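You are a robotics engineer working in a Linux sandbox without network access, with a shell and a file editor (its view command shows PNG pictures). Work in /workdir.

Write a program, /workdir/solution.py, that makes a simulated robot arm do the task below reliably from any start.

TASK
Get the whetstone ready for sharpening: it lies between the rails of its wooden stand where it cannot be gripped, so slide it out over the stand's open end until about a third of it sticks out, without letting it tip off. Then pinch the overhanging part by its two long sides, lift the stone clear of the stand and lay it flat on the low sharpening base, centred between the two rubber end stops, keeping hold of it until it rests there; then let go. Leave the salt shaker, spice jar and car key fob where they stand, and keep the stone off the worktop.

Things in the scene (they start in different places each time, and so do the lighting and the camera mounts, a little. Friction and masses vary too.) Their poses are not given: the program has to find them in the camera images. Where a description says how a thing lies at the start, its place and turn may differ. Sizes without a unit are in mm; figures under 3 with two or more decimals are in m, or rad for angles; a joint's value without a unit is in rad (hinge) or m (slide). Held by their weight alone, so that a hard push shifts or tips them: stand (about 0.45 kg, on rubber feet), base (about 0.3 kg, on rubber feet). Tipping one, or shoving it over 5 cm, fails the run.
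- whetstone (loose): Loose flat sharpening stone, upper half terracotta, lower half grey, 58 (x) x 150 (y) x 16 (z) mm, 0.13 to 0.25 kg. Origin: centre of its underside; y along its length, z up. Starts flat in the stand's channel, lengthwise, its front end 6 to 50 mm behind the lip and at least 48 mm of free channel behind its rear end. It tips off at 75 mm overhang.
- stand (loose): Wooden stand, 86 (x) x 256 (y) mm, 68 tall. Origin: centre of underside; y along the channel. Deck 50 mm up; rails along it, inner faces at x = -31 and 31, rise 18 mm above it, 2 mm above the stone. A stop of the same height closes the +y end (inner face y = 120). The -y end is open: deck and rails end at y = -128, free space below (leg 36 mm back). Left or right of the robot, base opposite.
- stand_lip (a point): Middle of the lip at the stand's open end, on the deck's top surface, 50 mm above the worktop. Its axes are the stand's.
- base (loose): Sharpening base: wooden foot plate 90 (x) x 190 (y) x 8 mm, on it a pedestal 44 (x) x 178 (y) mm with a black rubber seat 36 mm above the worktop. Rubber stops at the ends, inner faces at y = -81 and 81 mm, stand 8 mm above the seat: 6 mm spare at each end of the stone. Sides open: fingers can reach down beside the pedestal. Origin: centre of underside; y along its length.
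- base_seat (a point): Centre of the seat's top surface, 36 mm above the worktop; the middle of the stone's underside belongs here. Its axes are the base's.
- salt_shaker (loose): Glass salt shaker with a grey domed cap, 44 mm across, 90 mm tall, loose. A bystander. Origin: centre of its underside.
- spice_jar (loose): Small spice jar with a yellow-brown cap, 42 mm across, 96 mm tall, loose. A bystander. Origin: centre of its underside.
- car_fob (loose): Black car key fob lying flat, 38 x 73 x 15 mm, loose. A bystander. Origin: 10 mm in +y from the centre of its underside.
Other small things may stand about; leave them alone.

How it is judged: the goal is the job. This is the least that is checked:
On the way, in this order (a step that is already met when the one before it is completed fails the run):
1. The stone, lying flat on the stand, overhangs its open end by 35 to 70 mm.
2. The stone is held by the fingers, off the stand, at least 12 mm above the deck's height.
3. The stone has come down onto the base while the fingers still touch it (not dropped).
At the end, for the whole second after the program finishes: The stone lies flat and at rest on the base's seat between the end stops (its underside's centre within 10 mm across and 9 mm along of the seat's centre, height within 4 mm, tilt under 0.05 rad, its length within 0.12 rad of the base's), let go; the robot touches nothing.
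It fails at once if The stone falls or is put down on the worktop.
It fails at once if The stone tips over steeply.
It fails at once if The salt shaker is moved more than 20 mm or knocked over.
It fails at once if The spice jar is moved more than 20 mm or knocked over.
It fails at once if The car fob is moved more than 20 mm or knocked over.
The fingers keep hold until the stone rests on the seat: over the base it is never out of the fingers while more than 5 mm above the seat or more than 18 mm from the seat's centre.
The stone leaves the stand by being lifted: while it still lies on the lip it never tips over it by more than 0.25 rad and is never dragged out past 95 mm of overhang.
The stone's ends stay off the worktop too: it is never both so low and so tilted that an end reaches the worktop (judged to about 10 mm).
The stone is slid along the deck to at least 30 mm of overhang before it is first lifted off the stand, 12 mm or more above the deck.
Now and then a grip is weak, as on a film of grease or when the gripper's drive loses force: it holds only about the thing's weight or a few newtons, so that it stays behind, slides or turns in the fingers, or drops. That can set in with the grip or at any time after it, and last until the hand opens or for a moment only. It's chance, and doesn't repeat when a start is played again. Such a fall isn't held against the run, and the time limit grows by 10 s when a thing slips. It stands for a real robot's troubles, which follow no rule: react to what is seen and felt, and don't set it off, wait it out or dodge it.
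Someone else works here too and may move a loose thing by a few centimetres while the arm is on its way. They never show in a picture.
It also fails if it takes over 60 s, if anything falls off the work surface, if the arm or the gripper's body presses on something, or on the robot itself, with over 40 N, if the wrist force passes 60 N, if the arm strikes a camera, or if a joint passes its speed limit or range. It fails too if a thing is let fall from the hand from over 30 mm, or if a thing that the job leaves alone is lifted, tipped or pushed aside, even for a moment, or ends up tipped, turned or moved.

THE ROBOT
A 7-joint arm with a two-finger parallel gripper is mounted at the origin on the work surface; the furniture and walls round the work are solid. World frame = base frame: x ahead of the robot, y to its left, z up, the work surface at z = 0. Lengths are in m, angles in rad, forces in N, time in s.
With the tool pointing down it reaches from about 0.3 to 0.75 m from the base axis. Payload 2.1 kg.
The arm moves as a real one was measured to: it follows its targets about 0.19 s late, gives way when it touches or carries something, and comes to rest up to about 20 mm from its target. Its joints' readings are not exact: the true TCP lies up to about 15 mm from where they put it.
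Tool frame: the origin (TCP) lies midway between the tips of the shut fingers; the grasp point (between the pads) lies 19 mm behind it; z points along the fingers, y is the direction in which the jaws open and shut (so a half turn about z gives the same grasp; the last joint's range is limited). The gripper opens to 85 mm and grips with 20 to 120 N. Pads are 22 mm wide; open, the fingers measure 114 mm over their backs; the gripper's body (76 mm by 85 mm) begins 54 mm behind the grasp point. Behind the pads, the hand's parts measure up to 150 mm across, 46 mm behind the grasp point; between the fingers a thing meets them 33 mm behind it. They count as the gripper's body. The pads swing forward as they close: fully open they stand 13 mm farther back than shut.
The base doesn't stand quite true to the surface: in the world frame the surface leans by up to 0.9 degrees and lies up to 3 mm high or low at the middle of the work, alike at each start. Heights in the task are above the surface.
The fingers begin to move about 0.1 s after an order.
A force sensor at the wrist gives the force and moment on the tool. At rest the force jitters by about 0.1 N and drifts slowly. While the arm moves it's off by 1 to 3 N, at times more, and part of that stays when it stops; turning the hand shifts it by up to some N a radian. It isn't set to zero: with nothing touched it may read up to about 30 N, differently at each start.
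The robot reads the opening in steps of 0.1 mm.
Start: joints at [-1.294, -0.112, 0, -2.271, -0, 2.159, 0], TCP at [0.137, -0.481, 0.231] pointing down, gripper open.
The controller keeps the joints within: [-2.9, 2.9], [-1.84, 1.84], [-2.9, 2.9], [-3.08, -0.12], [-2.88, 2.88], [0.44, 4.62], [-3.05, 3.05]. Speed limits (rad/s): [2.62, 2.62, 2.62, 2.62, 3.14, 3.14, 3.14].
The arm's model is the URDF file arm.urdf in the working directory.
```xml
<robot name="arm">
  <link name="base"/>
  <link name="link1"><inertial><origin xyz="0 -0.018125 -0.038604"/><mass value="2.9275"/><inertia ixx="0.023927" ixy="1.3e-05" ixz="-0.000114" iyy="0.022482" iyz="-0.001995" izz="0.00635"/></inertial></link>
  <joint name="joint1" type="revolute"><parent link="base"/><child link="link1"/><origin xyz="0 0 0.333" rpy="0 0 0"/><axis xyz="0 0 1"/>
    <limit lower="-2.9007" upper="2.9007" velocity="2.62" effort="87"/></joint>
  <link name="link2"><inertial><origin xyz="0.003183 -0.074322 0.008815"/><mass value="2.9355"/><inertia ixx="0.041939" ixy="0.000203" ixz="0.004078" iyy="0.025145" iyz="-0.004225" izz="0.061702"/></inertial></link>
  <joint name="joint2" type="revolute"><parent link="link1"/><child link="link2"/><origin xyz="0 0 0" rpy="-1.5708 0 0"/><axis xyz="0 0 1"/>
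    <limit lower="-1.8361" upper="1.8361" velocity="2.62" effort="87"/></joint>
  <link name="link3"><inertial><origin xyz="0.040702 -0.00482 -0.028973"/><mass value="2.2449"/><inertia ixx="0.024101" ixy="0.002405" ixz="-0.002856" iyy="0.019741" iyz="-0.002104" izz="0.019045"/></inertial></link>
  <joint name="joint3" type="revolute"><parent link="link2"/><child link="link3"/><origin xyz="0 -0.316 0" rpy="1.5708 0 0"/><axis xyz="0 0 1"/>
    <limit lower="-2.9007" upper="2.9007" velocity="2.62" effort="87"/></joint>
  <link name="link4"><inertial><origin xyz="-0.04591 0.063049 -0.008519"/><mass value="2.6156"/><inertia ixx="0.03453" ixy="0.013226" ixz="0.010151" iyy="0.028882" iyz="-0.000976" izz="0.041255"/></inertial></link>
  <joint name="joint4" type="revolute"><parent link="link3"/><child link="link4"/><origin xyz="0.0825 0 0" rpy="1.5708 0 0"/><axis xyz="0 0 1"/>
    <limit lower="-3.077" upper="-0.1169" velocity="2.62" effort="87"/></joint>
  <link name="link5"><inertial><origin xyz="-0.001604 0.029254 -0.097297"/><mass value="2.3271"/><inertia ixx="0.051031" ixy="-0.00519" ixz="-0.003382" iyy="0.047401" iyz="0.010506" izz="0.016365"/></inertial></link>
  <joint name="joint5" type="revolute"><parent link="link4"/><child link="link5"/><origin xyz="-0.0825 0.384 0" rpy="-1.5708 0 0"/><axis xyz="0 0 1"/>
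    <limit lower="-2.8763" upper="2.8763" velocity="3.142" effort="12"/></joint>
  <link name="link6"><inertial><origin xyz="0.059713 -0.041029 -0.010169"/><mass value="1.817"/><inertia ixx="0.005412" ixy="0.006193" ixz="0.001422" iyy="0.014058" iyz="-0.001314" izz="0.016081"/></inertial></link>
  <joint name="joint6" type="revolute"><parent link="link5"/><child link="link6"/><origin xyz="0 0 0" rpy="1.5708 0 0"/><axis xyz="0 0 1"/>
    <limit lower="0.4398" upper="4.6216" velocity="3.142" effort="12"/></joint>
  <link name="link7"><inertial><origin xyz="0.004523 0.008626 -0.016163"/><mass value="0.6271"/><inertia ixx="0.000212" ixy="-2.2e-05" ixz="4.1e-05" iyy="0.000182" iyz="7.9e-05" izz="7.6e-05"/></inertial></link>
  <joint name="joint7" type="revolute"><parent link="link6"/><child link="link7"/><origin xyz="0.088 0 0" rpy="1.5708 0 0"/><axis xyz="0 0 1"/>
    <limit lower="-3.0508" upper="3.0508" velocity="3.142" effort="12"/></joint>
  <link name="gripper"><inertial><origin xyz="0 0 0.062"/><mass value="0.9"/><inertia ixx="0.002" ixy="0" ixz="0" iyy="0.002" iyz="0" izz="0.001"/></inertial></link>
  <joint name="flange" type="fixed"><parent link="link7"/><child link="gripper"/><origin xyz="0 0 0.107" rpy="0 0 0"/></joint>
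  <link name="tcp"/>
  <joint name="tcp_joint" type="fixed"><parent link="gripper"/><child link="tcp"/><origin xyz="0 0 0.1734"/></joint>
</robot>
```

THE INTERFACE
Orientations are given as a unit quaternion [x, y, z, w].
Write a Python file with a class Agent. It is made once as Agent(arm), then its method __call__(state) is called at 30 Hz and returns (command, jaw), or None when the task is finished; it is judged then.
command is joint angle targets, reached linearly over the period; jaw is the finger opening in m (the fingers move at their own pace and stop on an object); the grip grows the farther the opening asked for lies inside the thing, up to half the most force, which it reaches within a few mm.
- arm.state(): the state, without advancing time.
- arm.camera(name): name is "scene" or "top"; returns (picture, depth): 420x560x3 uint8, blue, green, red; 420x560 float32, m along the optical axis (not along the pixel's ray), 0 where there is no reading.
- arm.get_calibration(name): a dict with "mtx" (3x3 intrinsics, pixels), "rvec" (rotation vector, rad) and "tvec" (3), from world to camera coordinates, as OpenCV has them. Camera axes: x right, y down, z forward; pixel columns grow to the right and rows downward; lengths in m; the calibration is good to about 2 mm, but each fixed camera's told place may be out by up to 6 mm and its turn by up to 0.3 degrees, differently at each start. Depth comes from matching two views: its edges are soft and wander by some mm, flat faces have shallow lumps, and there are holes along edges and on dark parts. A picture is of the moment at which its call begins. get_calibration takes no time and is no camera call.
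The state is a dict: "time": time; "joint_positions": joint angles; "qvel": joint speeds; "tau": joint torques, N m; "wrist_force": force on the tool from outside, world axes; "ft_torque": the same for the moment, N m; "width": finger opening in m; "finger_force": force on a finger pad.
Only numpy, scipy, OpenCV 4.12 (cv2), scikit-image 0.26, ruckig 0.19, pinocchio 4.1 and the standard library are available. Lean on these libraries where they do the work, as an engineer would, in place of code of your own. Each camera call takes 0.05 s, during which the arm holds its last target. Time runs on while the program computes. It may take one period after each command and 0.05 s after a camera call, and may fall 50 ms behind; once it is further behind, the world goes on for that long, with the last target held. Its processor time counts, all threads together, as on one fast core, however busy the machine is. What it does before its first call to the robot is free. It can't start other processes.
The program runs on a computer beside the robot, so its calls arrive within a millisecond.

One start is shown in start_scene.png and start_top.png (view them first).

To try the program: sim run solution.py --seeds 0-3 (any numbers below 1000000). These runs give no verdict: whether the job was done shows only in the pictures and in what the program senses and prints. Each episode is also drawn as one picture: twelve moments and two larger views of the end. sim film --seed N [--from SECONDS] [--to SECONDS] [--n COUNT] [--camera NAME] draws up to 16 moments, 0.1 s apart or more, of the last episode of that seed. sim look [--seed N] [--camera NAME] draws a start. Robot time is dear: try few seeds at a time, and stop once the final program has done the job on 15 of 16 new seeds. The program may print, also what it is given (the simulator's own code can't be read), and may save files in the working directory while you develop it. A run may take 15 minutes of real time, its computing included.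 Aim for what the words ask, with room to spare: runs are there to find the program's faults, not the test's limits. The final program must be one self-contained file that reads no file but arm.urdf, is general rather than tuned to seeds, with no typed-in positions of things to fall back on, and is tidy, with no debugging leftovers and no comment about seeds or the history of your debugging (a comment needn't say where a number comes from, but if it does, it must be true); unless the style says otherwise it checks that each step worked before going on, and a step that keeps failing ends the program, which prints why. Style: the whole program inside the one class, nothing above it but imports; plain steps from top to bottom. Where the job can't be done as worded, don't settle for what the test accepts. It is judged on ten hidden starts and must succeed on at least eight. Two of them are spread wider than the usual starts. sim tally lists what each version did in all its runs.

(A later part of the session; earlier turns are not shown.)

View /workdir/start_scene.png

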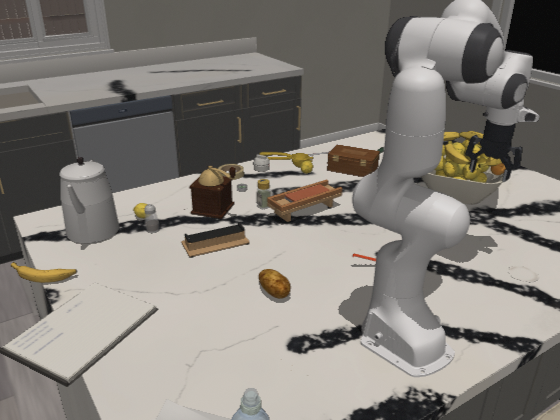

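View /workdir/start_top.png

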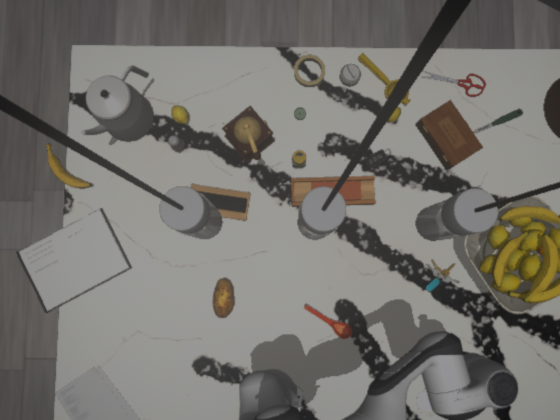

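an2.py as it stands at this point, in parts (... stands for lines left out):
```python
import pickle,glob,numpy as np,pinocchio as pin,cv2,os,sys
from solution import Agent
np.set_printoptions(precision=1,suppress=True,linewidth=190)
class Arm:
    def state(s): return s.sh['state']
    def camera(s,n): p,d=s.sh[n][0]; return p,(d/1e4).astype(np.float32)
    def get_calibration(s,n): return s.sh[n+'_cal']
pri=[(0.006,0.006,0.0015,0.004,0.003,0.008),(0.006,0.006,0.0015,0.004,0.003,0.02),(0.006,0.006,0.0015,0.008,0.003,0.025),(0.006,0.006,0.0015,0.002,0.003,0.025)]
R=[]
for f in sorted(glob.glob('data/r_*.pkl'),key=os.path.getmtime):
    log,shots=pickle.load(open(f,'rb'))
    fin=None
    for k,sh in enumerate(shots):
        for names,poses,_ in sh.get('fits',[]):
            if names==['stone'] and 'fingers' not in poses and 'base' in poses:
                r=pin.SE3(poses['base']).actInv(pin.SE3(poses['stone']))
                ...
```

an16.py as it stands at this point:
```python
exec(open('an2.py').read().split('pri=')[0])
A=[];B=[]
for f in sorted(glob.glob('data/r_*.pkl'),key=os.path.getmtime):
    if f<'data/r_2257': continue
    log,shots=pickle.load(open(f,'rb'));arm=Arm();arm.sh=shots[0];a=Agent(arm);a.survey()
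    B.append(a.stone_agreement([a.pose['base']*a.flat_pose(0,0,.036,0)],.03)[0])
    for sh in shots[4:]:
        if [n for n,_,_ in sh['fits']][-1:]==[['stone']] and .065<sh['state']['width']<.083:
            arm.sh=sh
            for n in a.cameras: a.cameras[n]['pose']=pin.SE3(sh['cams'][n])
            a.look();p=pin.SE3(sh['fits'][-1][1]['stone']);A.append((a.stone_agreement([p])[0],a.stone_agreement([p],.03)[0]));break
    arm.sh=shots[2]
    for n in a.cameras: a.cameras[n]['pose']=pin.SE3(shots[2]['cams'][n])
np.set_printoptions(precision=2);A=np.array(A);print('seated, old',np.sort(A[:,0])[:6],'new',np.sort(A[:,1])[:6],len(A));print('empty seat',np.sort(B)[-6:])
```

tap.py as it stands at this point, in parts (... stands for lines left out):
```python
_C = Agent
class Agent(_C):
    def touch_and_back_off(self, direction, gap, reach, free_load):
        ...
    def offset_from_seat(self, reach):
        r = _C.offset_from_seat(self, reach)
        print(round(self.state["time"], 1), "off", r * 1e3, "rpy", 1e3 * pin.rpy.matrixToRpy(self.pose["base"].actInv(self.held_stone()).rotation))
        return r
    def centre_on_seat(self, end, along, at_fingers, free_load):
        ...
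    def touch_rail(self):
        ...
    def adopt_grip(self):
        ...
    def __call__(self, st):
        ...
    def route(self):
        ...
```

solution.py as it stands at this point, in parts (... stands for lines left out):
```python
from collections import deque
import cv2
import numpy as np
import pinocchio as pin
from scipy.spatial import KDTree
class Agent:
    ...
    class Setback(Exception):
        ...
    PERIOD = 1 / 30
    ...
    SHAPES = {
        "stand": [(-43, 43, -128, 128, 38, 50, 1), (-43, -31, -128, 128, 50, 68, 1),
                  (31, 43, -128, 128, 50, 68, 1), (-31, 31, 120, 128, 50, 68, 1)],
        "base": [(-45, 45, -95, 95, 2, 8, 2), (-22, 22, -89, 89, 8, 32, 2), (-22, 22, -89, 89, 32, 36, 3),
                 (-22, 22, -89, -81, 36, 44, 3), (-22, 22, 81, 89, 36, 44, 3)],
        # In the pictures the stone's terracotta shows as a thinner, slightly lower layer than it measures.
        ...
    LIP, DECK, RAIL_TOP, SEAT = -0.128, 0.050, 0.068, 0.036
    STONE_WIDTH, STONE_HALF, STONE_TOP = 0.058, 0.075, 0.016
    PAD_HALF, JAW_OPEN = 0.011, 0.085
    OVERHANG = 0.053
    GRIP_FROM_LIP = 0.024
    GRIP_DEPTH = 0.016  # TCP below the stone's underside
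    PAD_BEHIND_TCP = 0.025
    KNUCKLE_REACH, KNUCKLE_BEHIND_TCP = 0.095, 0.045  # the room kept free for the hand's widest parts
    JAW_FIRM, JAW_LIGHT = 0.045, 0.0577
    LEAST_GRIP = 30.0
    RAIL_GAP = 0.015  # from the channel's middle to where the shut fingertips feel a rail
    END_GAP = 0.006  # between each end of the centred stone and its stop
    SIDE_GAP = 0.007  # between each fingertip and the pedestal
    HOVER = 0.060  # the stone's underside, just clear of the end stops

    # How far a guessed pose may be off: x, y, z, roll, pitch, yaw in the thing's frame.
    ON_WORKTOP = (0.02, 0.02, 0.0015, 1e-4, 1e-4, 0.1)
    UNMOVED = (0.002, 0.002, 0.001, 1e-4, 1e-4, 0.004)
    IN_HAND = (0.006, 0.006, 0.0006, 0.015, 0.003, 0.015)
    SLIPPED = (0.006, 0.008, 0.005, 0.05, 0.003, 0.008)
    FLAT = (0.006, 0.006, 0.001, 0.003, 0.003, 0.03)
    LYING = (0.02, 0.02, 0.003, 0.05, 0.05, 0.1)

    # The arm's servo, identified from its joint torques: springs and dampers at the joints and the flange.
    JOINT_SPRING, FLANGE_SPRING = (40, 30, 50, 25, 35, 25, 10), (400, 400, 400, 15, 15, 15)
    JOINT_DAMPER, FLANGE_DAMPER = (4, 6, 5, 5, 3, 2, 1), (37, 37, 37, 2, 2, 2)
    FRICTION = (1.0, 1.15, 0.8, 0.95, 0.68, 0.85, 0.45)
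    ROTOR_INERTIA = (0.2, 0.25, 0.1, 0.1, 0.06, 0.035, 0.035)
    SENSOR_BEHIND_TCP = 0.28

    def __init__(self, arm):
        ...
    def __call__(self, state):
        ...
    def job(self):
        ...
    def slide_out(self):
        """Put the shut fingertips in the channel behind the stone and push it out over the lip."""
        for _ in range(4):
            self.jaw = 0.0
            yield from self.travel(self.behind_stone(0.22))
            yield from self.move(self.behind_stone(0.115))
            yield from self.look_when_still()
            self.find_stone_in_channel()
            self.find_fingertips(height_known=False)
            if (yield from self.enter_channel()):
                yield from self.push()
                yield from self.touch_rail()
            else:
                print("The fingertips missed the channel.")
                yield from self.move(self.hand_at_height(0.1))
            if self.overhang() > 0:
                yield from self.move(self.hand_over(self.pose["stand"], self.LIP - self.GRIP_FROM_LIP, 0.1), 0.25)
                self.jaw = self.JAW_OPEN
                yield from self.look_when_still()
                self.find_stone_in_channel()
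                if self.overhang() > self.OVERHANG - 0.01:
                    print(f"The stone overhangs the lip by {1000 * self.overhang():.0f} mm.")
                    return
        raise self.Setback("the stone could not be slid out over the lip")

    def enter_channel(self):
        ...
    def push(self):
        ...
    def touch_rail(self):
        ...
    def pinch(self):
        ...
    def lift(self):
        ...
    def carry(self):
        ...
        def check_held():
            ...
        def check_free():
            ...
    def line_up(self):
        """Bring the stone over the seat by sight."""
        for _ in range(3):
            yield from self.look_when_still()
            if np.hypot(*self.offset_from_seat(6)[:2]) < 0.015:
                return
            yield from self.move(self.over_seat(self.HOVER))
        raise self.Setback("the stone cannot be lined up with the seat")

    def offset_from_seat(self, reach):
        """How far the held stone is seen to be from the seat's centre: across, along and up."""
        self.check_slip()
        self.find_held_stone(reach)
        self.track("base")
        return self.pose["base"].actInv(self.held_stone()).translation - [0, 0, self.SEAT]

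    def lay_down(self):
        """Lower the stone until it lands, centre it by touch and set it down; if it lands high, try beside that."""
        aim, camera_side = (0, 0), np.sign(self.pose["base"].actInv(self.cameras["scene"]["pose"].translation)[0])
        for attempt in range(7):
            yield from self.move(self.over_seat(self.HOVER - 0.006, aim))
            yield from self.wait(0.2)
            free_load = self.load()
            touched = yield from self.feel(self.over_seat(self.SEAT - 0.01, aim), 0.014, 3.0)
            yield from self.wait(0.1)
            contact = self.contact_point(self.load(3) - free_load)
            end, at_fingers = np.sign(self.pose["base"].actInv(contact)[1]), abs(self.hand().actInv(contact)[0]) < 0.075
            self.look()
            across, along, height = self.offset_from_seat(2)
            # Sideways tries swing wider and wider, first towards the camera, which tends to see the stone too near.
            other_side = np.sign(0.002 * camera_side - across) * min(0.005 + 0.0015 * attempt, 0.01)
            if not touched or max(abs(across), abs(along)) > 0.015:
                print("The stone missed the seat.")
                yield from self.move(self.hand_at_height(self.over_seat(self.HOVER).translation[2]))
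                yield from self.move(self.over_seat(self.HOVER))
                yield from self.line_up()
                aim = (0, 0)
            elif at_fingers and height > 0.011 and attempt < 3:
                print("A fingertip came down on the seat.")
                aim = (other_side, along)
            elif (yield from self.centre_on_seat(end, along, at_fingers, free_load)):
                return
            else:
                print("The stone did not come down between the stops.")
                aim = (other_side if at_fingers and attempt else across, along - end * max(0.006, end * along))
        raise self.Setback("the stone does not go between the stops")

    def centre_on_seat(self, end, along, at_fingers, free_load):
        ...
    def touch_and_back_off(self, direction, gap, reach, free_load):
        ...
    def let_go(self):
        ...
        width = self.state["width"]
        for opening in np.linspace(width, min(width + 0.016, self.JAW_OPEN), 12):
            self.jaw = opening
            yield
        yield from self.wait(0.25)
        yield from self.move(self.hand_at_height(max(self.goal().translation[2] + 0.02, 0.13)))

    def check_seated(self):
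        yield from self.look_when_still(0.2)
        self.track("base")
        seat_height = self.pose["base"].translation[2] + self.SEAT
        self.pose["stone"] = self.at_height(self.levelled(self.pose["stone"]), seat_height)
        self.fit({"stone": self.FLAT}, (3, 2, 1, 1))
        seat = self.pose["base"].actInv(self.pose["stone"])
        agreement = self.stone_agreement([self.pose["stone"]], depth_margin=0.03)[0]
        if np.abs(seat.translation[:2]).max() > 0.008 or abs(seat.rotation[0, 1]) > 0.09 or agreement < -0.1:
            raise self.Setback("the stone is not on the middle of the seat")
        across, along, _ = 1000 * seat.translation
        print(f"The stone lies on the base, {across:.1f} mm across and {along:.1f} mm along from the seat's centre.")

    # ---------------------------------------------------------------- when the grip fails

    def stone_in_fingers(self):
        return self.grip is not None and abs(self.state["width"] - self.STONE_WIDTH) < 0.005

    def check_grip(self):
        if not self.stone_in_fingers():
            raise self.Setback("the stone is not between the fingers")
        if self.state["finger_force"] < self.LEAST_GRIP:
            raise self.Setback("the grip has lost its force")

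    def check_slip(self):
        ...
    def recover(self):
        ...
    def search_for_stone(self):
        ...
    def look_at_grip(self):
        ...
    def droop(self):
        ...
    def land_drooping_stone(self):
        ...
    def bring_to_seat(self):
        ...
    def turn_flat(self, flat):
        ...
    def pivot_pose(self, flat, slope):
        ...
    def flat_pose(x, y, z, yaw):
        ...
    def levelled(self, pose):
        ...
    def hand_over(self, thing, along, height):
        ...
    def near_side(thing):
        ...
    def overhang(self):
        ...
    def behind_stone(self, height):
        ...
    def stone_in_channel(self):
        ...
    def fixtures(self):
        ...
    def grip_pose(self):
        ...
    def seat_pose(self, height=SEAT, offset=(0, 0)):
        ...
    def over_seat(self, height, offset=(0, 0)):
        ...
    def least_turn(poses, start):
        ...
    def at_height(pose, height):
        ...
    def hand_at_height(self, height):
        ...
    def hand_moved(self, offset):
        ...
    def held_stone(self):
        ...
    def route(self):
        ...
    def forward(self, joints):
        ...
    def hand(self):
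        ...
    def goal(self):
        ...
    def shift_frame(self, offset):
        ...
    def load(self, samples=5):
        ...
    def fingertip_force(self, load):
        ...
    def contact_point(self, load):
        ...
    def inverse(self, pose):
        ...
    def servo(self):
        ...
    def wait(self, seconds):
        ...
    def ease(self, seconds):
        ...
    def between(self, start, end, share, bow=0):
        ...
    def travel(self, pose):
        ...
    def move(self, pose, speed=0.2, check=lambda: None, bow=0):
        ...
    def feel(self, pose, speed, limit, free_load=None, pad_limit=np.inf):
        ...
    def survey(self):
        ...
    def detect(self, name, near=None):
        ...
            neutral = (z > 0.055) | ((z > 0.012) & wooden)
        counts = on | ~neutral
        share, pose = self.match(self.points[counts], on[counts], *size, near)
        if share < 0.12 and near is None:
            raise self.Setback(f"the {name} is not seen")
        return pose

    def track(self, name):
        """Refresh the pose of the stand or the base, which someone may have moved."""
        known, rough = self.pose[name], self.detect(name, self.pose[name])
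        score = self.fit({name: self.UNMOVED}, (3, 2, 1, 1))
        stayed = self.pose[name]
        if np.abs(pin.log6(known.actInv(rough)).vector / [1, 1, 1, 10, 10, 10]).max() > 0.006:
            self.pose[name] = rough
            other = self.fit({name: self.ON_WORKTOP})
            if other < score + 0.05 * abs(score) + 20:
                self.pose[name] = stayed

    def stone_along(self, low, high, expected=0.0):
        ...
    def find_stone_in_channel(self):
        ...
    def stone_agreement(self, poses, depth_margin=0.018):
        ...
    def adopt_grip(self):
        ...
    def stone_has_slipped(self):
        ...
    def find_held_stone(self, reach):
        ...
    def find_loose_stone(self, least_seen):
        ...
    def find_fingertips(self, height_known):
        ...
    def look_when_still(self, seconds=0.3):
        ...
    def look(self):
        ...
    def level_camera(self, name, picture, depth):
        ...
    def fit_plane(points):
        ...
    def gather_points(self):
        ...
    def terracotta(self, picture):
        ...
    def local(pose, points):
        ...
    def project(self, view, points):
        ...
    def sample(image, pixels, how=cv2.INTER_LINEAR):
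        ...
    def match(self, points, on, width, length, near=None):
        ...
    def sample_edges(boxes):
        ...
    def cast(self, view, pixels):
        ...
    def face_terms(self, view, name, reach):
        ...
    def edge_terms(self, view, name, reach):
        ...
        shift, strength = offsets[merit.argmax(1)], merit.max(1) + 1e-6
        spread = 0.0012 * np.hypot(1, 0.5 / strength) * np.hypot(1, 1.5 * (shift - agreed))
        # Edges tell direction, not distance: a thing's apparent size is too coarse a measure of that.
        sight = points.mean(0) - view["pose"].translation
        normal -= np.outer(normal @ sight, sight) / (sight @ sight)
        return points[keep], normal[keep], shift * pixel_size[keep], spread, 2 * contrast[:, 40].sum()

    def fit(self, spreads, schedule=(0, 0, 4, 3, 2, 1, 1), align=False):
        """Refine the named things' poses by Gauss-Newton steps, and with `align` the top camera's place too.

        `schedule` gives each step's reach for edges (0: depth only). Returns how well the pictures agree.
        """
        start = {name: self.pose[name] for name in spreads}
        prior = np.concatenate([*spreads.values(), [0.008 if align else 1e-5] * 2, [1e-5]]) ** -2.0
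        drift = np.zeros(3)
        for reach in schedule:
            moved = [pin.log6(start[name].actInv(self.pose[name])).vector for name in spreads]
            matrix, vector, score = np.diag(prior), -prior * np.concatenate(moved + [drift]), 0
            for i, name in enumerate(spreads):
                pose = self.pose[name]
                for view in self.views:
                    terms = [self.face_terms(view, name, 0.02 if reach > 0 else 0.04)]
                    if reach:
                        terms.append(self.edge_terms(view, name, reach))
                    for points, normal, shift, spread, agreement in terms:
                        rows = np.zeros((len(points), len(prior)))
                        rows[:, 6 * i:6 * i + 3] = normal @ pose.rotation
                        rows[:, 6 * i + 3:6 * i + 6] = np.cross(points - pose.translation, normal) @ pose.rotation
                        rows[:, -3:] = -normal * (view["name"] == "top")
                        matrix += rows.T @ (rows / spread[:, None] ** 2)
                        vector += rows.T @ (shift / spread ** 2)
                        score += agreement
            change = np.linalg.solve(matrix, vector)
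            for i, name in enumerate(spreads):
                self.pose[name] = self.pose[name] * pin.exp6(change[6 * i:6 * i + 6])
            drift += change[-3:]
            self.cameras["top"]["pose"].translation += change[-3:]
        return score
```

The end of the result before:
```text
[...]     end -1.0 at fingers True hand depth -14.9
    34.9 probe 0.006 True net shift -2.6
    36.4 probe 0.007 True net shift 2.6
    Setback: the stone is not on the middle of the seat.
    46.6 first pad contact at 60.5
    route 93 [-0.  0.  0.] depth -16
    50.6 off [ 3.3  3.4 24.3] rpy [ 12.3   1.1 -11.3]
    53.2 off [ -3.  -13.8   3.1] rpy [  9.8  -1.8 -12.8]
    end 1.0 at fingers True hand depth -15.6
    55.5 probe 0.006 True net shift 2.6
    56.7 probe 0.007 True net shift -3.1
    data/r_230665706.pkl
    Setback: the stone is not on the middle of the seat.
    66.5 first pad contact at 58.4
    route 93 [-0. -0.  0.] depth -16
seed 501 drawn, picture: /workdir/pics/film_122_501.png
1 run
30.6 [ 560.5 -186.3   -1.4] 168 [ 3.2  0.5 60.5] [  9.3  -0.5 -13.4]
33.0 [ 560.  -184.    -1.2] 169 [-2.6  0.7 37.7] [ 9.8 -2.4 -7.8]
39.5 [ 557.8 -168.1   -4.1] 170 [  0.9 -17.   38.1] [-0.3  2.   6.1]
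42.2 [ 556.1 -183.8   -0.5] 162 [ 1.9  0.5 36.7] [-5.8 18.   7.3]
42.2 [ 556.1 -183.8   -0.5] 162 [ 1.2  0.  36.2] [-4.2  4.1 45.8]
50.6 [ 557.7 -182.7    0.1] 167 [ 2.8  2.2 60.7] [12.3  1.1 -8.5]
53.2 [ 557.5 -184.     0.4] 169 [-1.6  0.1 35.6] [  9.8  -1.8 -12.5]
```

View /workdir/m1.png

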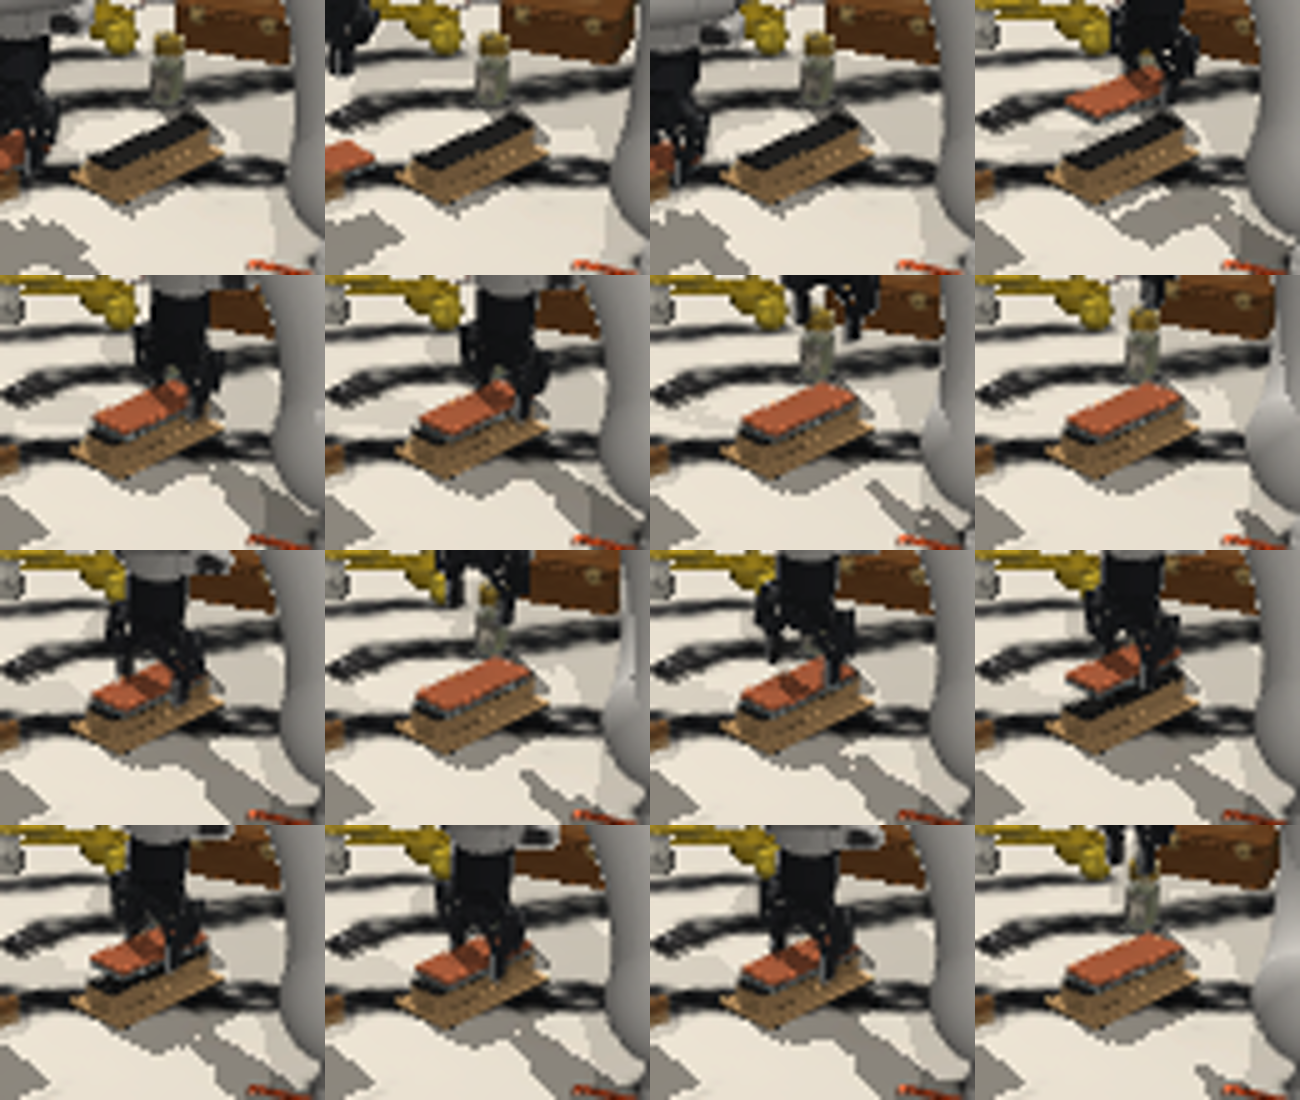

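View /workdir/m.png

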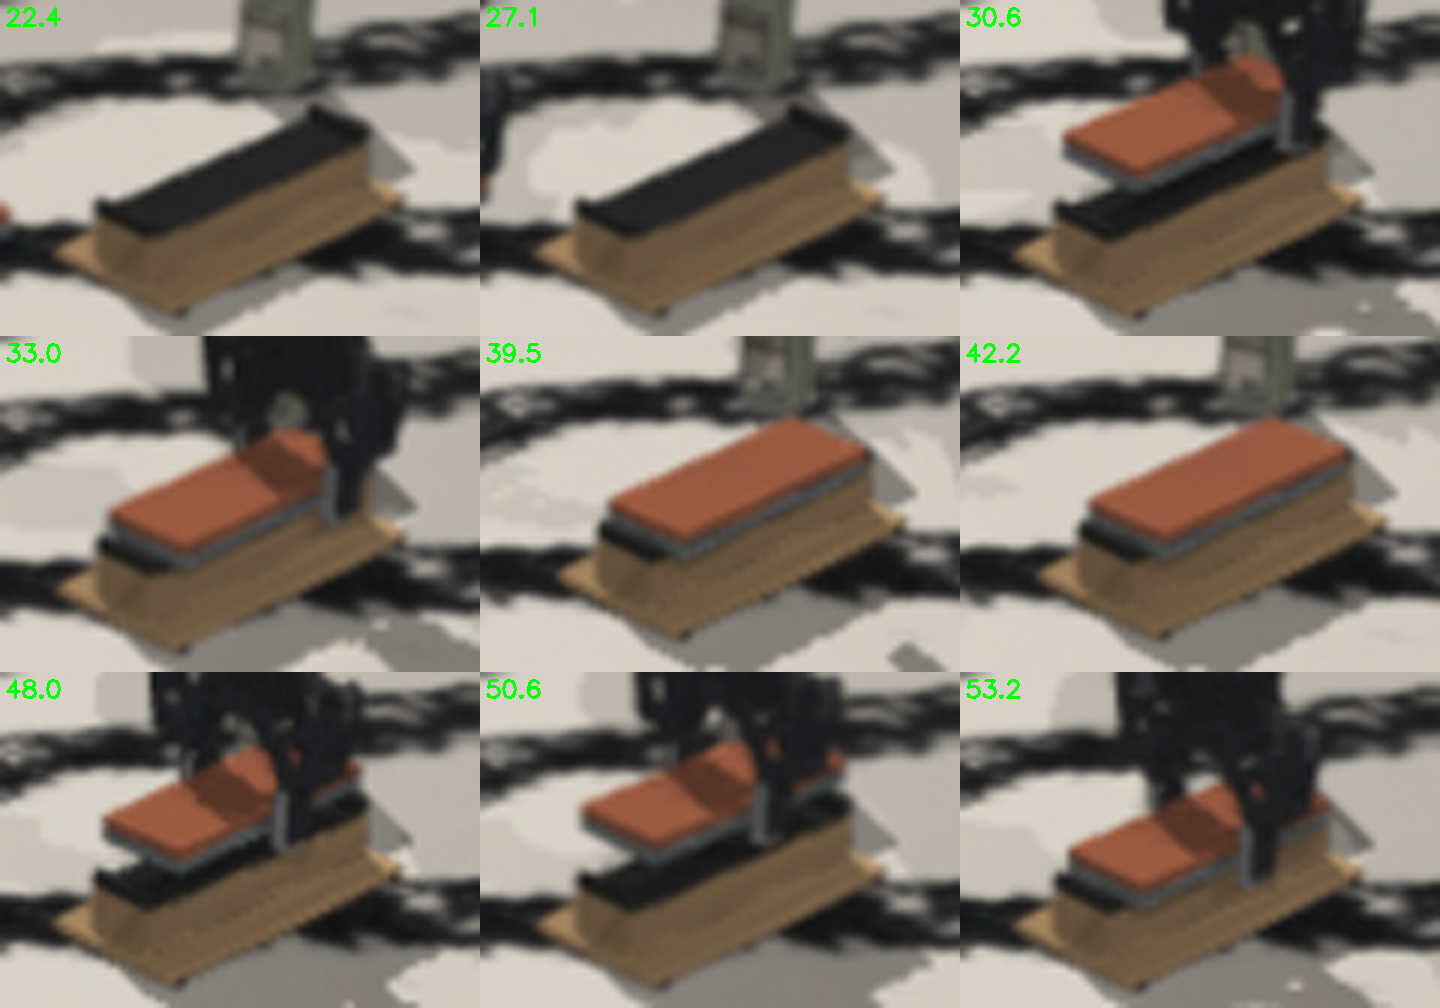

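```bash
cd /workdir && cat > an17.py <<'EOF'
exec(open('an2.py').read().split('pri=')[0])
for f in sorted(glob.glob('data/r_*.pkl'),key=os.path.getmtime):
    if f<'data/r_2257': continue
    log,shots=pickle.load(open(f,'rb'));arm=Arm();arm.sh=shots[0];a=Agent(arm);a.survey()
    for sh in shots[3:]:
        fits=[p for n,p,_ in sh['fits'] if n==['base']]
        if not fits: continue
        arm.sh=sh
        for n in a.cameras: a.cameras[n]['pose']=pin.SE3(sh['cams'][n])
        a.look();a.pose={n:pin.SE3(p) for n,p in fits[0].items()};known=a.pose['base']=pin.SE3(sh['before']['base'])
        rough=a.detect('base',known);s=a.fit({'base':a.UNMOVED},(3,2,1,1));st=a.pose['base'];a.pose['base']=rough;o=a.fit({'base':a.ON_WORKTOP});d=st.actInv(a.pose['base']).translation*1e3
        if np.hypot(*d[:2])>6 and o>.9*s: print(f[7:16],round(sh['state']['time']),'d',d,round(s),round(o),'taken'*int(o>s+.05*abs(s)+20),'stone at',known.actInv(a.pose['stone']).translation*1e3)
EOF
python3 an17.py
```

```text
225957068 20 d [31.7  0.3  1.5] 39 686 taken stone at [-4.8 -8.1 60.1]
226099741 21 d [ 25.7   0.1 -14.4] -932 1423 taken stone at [-46.3 236.3  45.5]
226267549 17 d [-24.3  -0.6 -15.8] -42 2251 taken stone at [ 113.2 -437.8   70.2]
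226513268 19 d [ -0.4 -25.7   0.3] 956 1426 taken stone at [  12.2 -181.    37.9]
226682460 17 d [-23.5  -0.7 -16.2] -54 2265 taken stone at [ 106.6 -432.9   70.9]
227034992 17 d [-15.4  12.9   9.4] 581 1348 taken stone at [-32.9 251.8  47.8]
227287257 17 d [-15.2  13.1   9.7] 611 1378 taken stone at [-32.9 253.3  69.1]
227470431 17 d [-14.9  11.    9.2] 578 1376 taken stone at [-33.5 252.   68.1]
227532851 17 d [-14.9  11.    9.2] 578 1376 taken stone at [-33.5 252.   68.1]
227640022 17 d [-15.4   9.9  10.2] 584 1383 taken stone at [-32.8 252.   68.6]
227696841 21 d [25.9 12.2  4.6] 183 698 taken stone at [ 4.1  6.  62.6]
227959575 17 d [-14.3  10.6   7.9] 570 1424 taken stone at [-31.9 252.7  68.1]
228119613 19 d [-15.7   8.9  10.8] 570 1370 taken stone at [-33.5 252.2  48.1]
228180480 20 d [-24.4   8.8  18. ] 636 2066 taken stone at [ 91.7 252.4  49.8]
228273777 17 d [-15.7   9.4   9.7] 580 1420 taken stone at [-32.3 252.8  68.8]
228477764 17 d [-15.2  10.9   9.2] 570 1380 taken stone at [-33.5 251.   68.4]
228532107 22 d [ 4.   5.2 -1.6] 496 689 taken stone at [ 3.4  5.1 61.1]
229283994 22 d [-34.8   6.1  -7.8] 49 986 taken stone at [-2.8 -3.3 59.1]
229695962 21 d [-0.   8.2 -0.5] 2167 2604 taken stone at [ -52.4 -404.7   55.7]
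229794990 26 d [-0.   9.3 -0.4] 2167 2608 taken stone at [ -50.8 -464.7   71.3]
229874920 19 d [-0.   9.  -0.4] 2153 2547 taken stone at [ -50.7 -457.8   71.1]
229922535 18 d [-14.7  10.4   8. ] 566 1354 taken stone at [-33.6 253.2  68.5]
230297602 42 d [ 11.2 -11.8  -9. ] 175 606 taken stone at [ 12.4 -15.7  46.9]
230665706 18 d [-2.4  7.1  2.2] 1174 1163  stone at [ 50.7 234.6  70.8]
230665706 27 d [-1.9  7.6  1.9] 1167 1182  stone at [ 51.1 233.9  71.1]
230665706 33 d [-4.9  4.8  3.8] 390 470 taken stone at [-2.6  0.7 37.7]
230665706 42 d [ -3.7 -16.    2.9] 410 531 taken stone at [  0.9 -17.   38.1]
```

```bash
cd /workdir && cp solution.py v_e.py && cat > e13.py <<'EOF'
exec(open('ed.py').read())
sub("    def track(self, name):","        if np.abs(pin.log6(known",'''    def track(self, name, search=True):
        """Refresh the pose of the stand or the base; with `search`, also look whether someone has moved it."""
        known = self.pose[name]
        rough = self.detect(name, known) if search else known
        score = self.fit({name: self.UNMOVED}, (3, 2, 1, 1))
        stayed = self.pose[name]
''')
rep("self.offset_from_seat(6)","self.offset_from_seat(6, search=True)")
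rep("self.offset_from_seat(2)","self.offset_from_seat(2, search=attempt >= 2)")
rep("def offset_from_seat(self, reach):","def offset_from_seat(self, reach, search):")
rep('''        self.find_held_stone(reach)
        self.track("base")
''','''        self.find_held_stone(reach)
        self.track("base", search)
''')
sub("    def check_seated(self):","    # ---------------------------------------------------------------- when the grip",'''    def check_seated(self):
        """See that the stone lies on the middle of the seat; if in doubt, look again with the hand higher up."""
        for second_look in (False, True):
            if second_look:
                yield from self.move(self.hand_moved([0, 0, 0.05]))
            yield from self.look_when_still(0.2)
            self.track("base", search=second_look)
            seat_height = self.pose["base"].translation[2] + self.SEAT
            self.pose["stone"] = self.at_height(self.levelled(self.pose["stone"]), seat_height)
            self.fit({"stone": self.FLAT}, (3, 2, 1, 1))
            seat = self.pose["base"].actInv(self.pose["stone"])
            across, along, _ = 1000 * seat.translation
            seen = self.stone_agreement([self.pose["stone"]], depth_margin=0.03)[0] > -0.1
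            if seen and max(abs(across), abs(along)) < 8 and abs(seat.rotation[0, 1]) < 0.09:
                print(f"The stone lies on the seat, {across:.1f} mm across and {along:.1f} mm along from its centre.")
                return
        raise self.Setback("the stone is not on the middle of the seat")

''')
save()
EOF
python3 e13.py; awk 'length>120' solution.py; sed -n '/def track/,/def stone_along/p' solution.py; md5sum solution.py; sim run solution.py --seeds 501
```

```text
    def track(self, name, search=True):
        """Refresh the pose of the stand or the base; with `search`, also look whether someone has moved it."""
        known = self.pose[name]
        rough = self.detect(name, known) if search else known
        score = self.fit({name: self.UNMOVED}, (3, 2, 1, 1))
        stayed = self.pose[name]
        if np.abs(pin.log6(known.actInv(rough)).vector / [1, 1, 1, 10, 10, 10]).max() > 0.006:
            self.pose[name] = rough
            other = self.fit({name: self.ON_WORKTOP})
            if other < score + 0.05 * abs(score) + 20:
                self.pose[name] = stayed

    def stone_along(self, low, high, expected=0.0):
896a3a7a9fd9d606ef60550f15962bf4  solution.py
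seed 501: stopped at 70.00 s: out of time (70.0 s, 3.09 s of it while the program computed)
  peaks (forces smoothed over 0.04 s; joint_speed as a share of its limit): {'wrist_N': 6.36, 'joint_speed': 0.59}
  printed:
    The stone overhangs the lip by 53 mm.
    Setback: the stone is not on the middle of the seat.
    Setback: the stone is not on the middle of the seat.
seed 501 drawn, picture: /workdir/pics/film_123_501.png
1 run
```

```bash
cd /workdir && sed -i 's/def offset_from_seat(self, reach):/def offset_from_seat(self, reach, search):/; s/_C.offset_from_seat(self, reach)/_C.offset_from_seat(self, reach, search)/' tap.py; cat > stop.py <<'EOF'

_E = Agent
class Agent(_E):
    def recover(self):
        if self.state["time"] > 28: raise RuntimeError("stop")
        yield from _E.recover(self)
EOF
cat solution.py devtail.py tap.py stop.py > dev.py; sim run dev.py --seeds 501 | cut -c1-200 | tee o.txt | grep -v File; cat > an18.py <<'EOF'
exec(open('an2.py').read().split('pri=')[0])
log,shots=pickle.load(open(sys.argv[1],'rb'))
arm=Arm();arm.sh=shots[0];a=Agent(arm);a.survey();ims=[]
for k,sh in enumerate(shots):
    print(k,round(sh['state']['time'],1),[(n,(p['base'][:3,3]*1e3).round(1).tolist()) for n,p,_ in sh['fits'] if 'base' in n],[(pin.SE3(p['base']).actInv(pin.SE3(p['stone'])).translation*1e3).round(1).tolist() for n,p,_ in sh['fits'] if n==['stone']])
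for k in (0,-3,-2):
    sh=arm.sh=shots[k]
    for n in a.cameras: a.cameras[n]['pose']=pin.SE3(sh['fits'][-1][2][n])
    a.look();a.pose={n:pin.SE3(p) for n,p in sh['fits'][-1][1].items() if n!='shut tips'};row=[];print(a.stone_agreement([a.pose['stone']],.03))
    for v in a.views:
        c=a.project(v,a.pose['base'].act(np.array([0,0,0.03]))[None])[0][0].round();Z=8;W,H=85,51
        im=cv2.resize(cv2.getRectSubPix(sh[v['name']][0][0],(W,H),tuple(map(float,c))),None,fx=Z,fy=Z,interpolation=cv2.INTER_NEAREST)
        for n,col in(('base',(255,255,0)),('stone',(0,255,0))):
            for q in a.project(v,a.local(a.pose[n].inverse(),a.edges[n][0]))[0]:
                cv2.circle(im,tuple(((q-c+[W/2,H/2])*Z).astype(int)),1,col,-1)
        row.append(im)
    ims.append(np.hstack(row))
cv2.imwrite('m.png',np.vstack(ims))
EOF
python3 an18.py $(grep -o 'data/r_.*pkl' o.txt | tail -1)
```

View /workdir/m.png

```text
seed 501: ran (33.92 s, 1.35 s of it while the program computed)
  peaks (forces smoothed over 0.04 s; joint_speed as a share of its limit): {'wrist_N': 6.6, 'joint_speed': 0.59}
  printed:
    12.3 rail [ 6.3  0.2 -0. ]
    The stone overhangs the lip by 52 mm.
    16.9 first pad contact at 58.4
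    route 93 [ 0. -0.  0.] depth -16
    21.7 off [ 4.9  0.4 23.3] rpy [ 12.8  -0.7 -16.3]
    24.1 off [ -1.6 -13.8   5.1] rpy [ 14.   -1.3 -17. ]
    end 1.0 at fingers False hand depth -14.4
    26.5 probe 0.006 True net shift 5.4
    28.0 probe 0.007 True net shift 0.7
    Setback: the stone is not on the middle of the seat.
    Traceback (most recent call last):
    RuntimeError: stop
    
    data/r_230976447.pkl
seed 501 drawn, picture: /workdir/pics/film_124_501.png
1 run
0 0.2 [(['stand', 'base'], [559.7, -185.6, -1.4]), (['stand', 'base'], [560.8, -186.3, -2.1])] []
1 4.6 [] []
2 14.0 [] []
3 18.3 [(['base'], [560.8, -185.8, -2.4])] []
4 21.7 [(['base'], [560.5, -185.1, -1.4])] [[4.8, 1.1, 60.3]]
5 24.1 [(['base'], [558.9, -171.2, -4.6])] [[-0.9, 0.2, 37.8]]
6 31.3 [(['base'], [557.2, -168.3, -4.7])] [[3.0, -17.4, 38.4]]
7 32.5 [(['base'], [556.5, -167.5, -4.2]), (['base'], [553.1, -166.7, -1.7])] [[5.0, -17.9, 36.8]]
[1.6]
[0.7]
[0.6]
```

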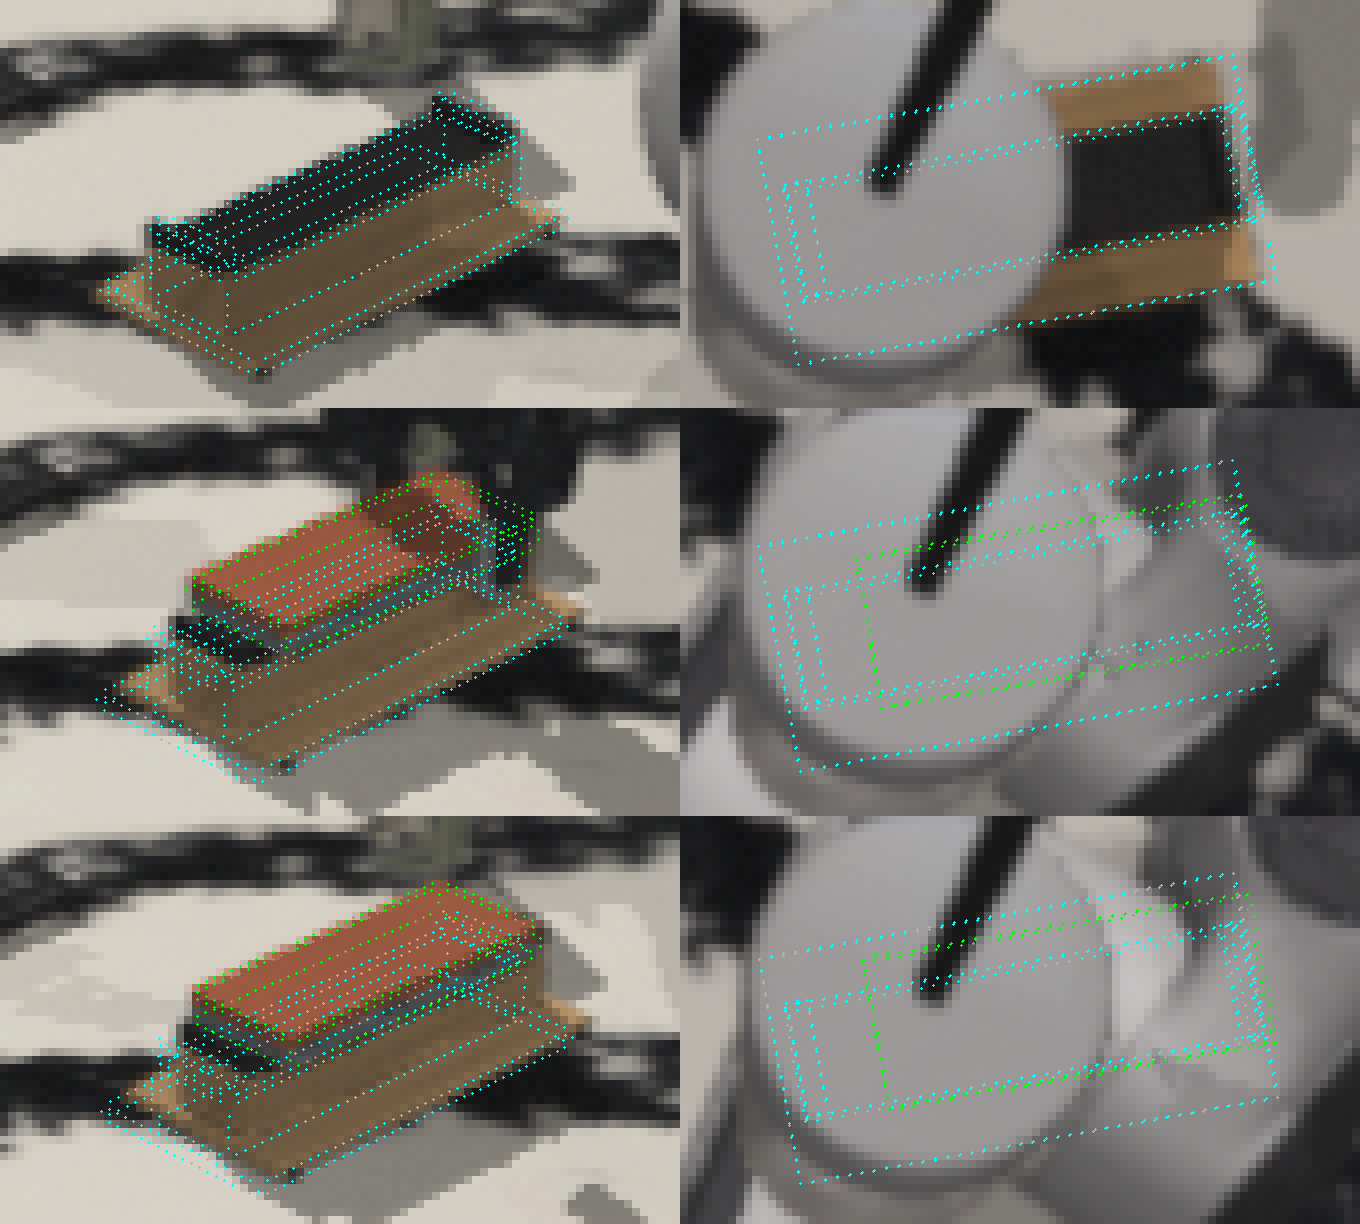

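```bash
cd /workdir && cat > e14.py <<'EOF'
exec(open('ed.py').read())
sub("    def track(self, name","    def stone_along",'''    def track(self, name):
        """Refresh the pose of the stand or the base. Someone may have moved it, but only a better fit counts."""
        known, rough = self.pose[name], self.detect(name, self.pose[name])
        guesses = [(known, self.UNMOVED, (1, 1)), (known, self.UNMOVED, (3, 2, 1, 1))]
        if np.abs(pin.log6(known.actInv(rough)).vector / [1, 1, 1, 10, 10, 10]).max() > 0.006:
            guesses.append((rough, self.ON_WORKTOP, self.FROM_AFAR))
        best, to_beat = known, -np.inf
        for pose, spread, schedule in guesses:
            self.pose[name] = pose
            score = self.fit({name: spread}, schedule)
            if score > to_beat:
                best, to_beat = self.pose[name], score + 0.05 * abs(score) + 20
        self.pose[name] = best

''')
rep("schedule=(0, 0, 4, 3, 2, 1, 1)","schedule=FROM_AFAR")
rep('''    LYING = (0.02, 0.02, 0.003, 0.05, 0.05, 0.1)
''','''    LYING = (0.02, 0.02, 0.003, 0.05, 0.05, 0.1)
    FROM_AFAR = (0, 0, 4, 3, 2, 1, 1)  # the steps for fitting a rough pose; see `fit`
''')
rep("(6, search=True)","(6)");rep("(2, search=attempt >= 2)","(2)");rep("reach, search):","reach):")
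rep('self.track("base", search)','self.track("base")');rep('self.track("base", search=second_look)','self.track("base")')
save()
EOF
python3 e14.py; grep -n "search\b" solution.py; sed -i 's/reach, search/reach/' tap.py; cat > an19.py <<'EOF'
exec(open('an2.py').read().split('pri=')[0])
g={};exec(open('v_e.py').read(),g);Old=g['Agent'];D=[]
for f in sorted(glob.glob('data/r_*.pkl'),key=os.path.getmtime):
    if f<'data/r_2257': continue
    log,shots=pickle.load(open(f,'rb'));arm=Arm();arm.sh=shots[0];a=Agent(arm);a.survey()
    for sh in shots[1:]:
      for nm in('base','stand'):
        fits=[p for n,p,_ in sh['fits'] if n==[nm]]
        if not fits: continue
        arm.sh=sh
        for n in a.cameras: a.cameras[n]['pose']=pin.SE3(sh['cams'][n])
        a.look();r=[]
        for C in(Old,Agent):
            a.__class__=C;a.pose={n:pin.SE3(p) for n,p in fits[0].items()};known=a.pose[nm]=pin.SE3(sh['before'][nm]);a.track(nm);r.append(known.actInv(a.pose[nm]).translation*1e3)
        d=np.linalg.norm(r[0]-r[1]);D.append(d)
        if d>3.5: print(f[7:16],round(sh['state']['time']),nm,'old',r[0],'new',r[1])
print(len(D),np.percentile(D,[50,90,97]))
EOF
python3 an19.py
```

```text
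225703668 26 stand old [10.2  6.4 11.5] new [-5.  -0.3 -1.4]
227470431 35 base old [-2.6 -1.  -0.9] new [-6.2 -2.5 -2.4]
228119613 43 base old [-0.2 -0.1  0.2] new [-0.4 -3.9  1. ]
228839211 33 base old [0.4 4.3 0.5] new [ 1.8 -0.2 -1.2]
230665706 33 base old [-4.7 18.6  0.6] new [-1.2  5.3 -1.3]
230665706 53 base old [ 2.1 14.9 -3.5] new [-1.1  3.7 -1.7]
230976447 24 base old [ 0.7 13.9 -3.2] new [-2.   1.9 -0.4]
504 [0.2 0.8 1.2]
```

```bash
cd /workdir && awk 'length>120' solution.py; md5sum solution.py; sim run solution.py --seeds 501 | grep -v drawn
```

```text
3696094c908693071d887b91ec094cc1  solution.py
seed 501: stopped at 60.00 s: out of time (60.0 s, 3.17 s of it while the program computed)
  peaks (forces smoothed over 0.04 s; joint_speed as a share of its limit): {'wrist_N': 6.35, 'joint_speed': 0.59}
  printed:
    The stone overhangs the lip by 53 mm.
    Setback: the stone is not on the middle of the seat.
    Setback: the stone is not on the middle of the seat.
1 run
```

```bash
cd /workdir && cat solution.py devtail.py tap.py stop.py > dev.py; sim run dev.py --seeds 501 | cut -c1-200 | tee o.txt | grep -v -e File -e '~~' -e '\^\^'; python3 an18.py $(grep -o 'data/r_.*pkl' o.txt | tail -1)
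```

View /workdir/m.png

```text
seed 501: ran (33.78 s, 1.55 s of it while the program computed)
  peaks (forces smoothed over 0.04 s; joint_speed as a share of its limit): {'wrist_N': 6.35, 'joint_speed': 0.59}
  printed:
    12.2 rail [ 2.8  0.1 -0. ]
    The stone overhangs the lip by 51 mm.
    16.9 first pad contact at 58.4
    route 93 [ 0. -0.  0.] depth -16
    21.7 off [ 5.  -1.3 24.5] rpy [ 10.6  -0.8 -19.7]
    24.0 off [-2.6 -8.5  4.1] rpy [ 18.6  -1.7 -15.4]
    end 1.0 at fingers True hand depth -14.2
    26.5 probe 0.006 True net shift 3.6
    27.9 probe 0.007 True net shift 0.5
    Setback: the stone is not on the middle of the seat.
    Traceback (most recent call last):
    RuntimeError: stop
    
    data/r_231254518.pkl
seed 501 drawn, picture: /workdir/pics/film_126_501.png
1 run
0 0.2 [(['stand', 'base'], [559.7, -185.6, -1.4]), (['stand', 'base'], [560.8, -186.3, -2.1])] []
1 4.5 [] []
2 13.9 [] []
3 18.2 [(['base'], [560.6, -186.5, -1.5]), (['base'], [560.8, -186.4, -2.1])] []
4 21.7 [(['base'], [560.0, -183.9, -1.6]), (['base'], [560.3, -184.2, -1.4])] [[4.8, 1.5, 60.4]]
5 24.0 [(['base'], [558.4, -175.1, -3.7]), (['base'], [558.5, -172.3, -4.4]), (['base'], [552.7, -168.6, -0.3])] [[-2.7, 0.4, 38.0]]
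6 31.0 [(['base'], [558.2, -171.1, -4.2]), (['base'], [557.4, -169.1, -4.8]), (['base'], [552.7, -166.7, -0.8])] [[1.4, -13.7, 38.4]]
7 32.3 [(['base'], [556.8, -168.5, -4.5]), (['base'], [556.7, -168.7, -4.4]), (['base'], [552.3, -165.2, -1.0])] [[3.1, -17.5, 38.2]]
[1.6]
[0.7]
[0.6]
```

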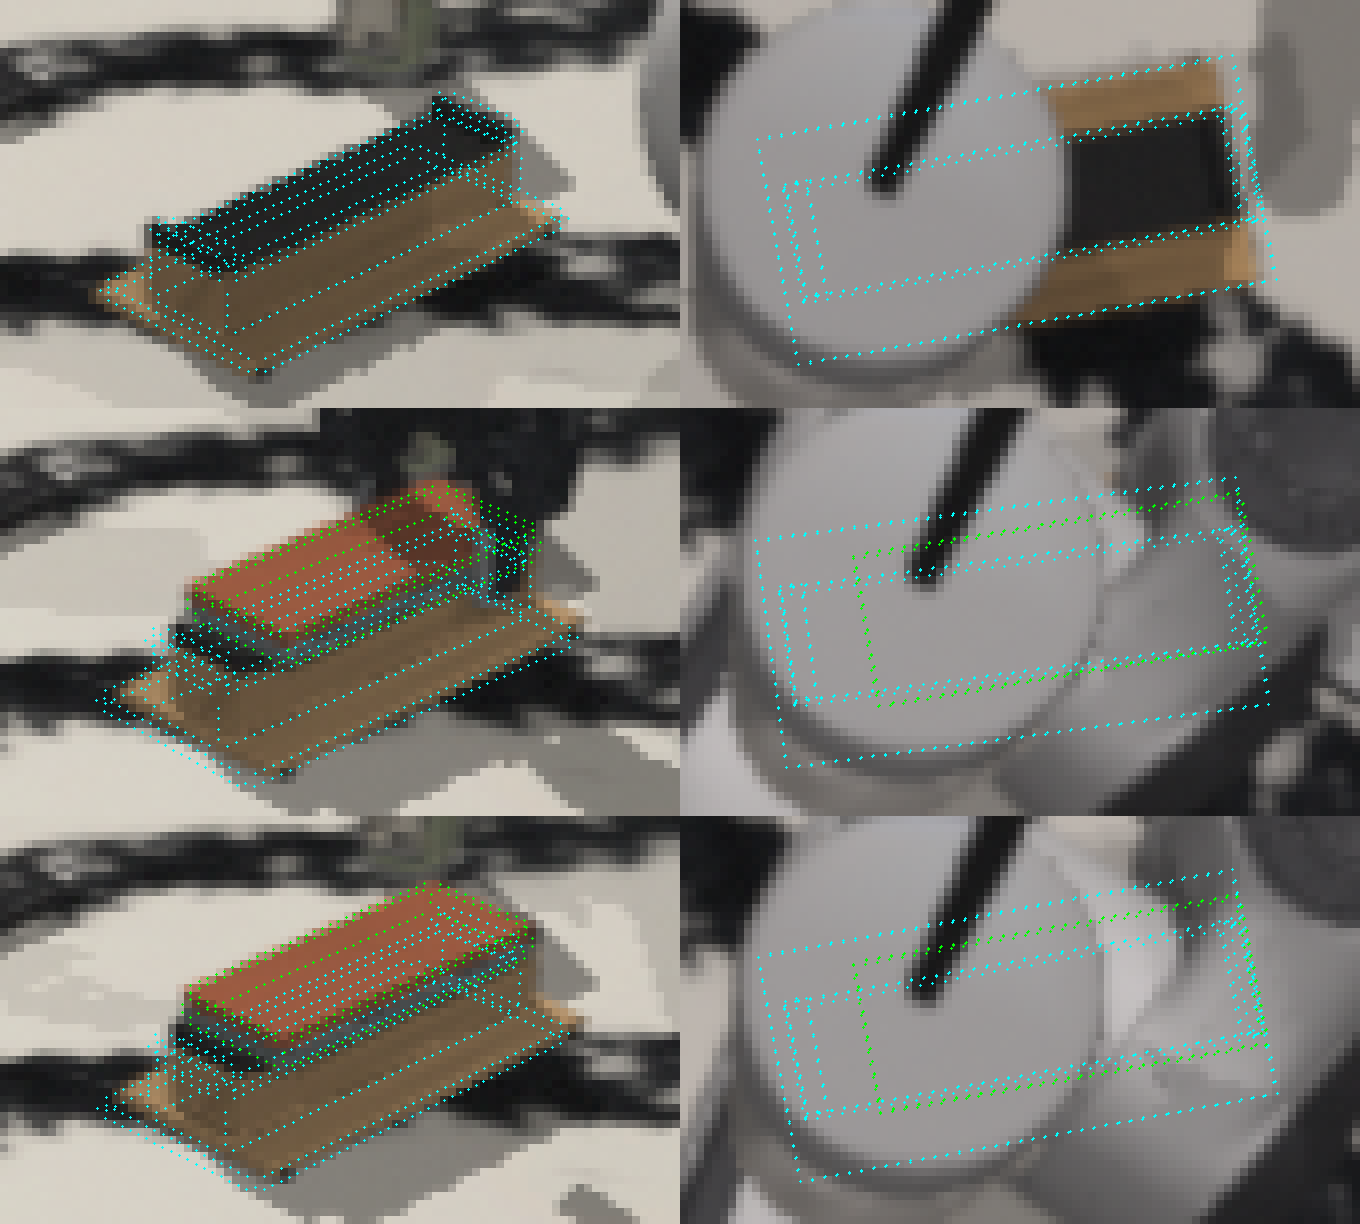

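```bash
cd /workdir && cat > e15.py <<'EOF'
exec(open('ed.py').read())
rep('''            yield from self.look_when_still()
            if np.hypot(*self.offset_from_seat(6)[:2]) < 0.015:''','''            yield from self.look_when_still()
            if np.hypot(*self.offset_from_seat(6, find_base=True)[:2]) < 0.015:''')
rep("def offset_from_seat(self, reach):","def offset_from_seat(self, reach, find_base):")
rep('''        self.find_held_stone(reach)
        self.track("base")
''','''        self.find_held_stone(reach)
        if find_base:
            self.track("base")
''')
rep('''            across, along, height = self.offset_from_seat(2)
''','''            # The stone now hides most of the base, so the base is looked for again only if landings keep failing.
            across, along, height = self.offset_from_seat(2, find_base=attempt >= 2)
''')
rep('''            yield from self.look_when_still(0.2)
            self.track("base")
''','''            yield from self.look_when_still(0.2)
            if second_look:
                self.track("base")
''')
save()
EOF
python3 e15.py; sed -i 's/def offset_from_seat(self, reach)/def offset_from_seat(self, reach, find_base)/; s/_C.offset_from_seat(self, reach)/_C.offset_from_seat(self, reach, find_base)/' tap.py; awk 'length>120' solution.py; md5sum solution.py; sim run solution.py --seeds 501 | grep -v drawn
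```

```text
a5ba87ad898a1402cfe5ad5995091c05  solution.py
seed 501: ran (31.81 s, 1.27 s of it while the program computed)
  peaks (forces smoothed over 0.04 s; joint_speed as a share of its limit): {'wrist_N': 6.39, 'joint_speed': 0.59}
  printed:
    The stone overhangs the lip by 53 mm.
    The stone lies on the seat, -0.4 mm across and 0.8 mm along from its centre.
1 run
```

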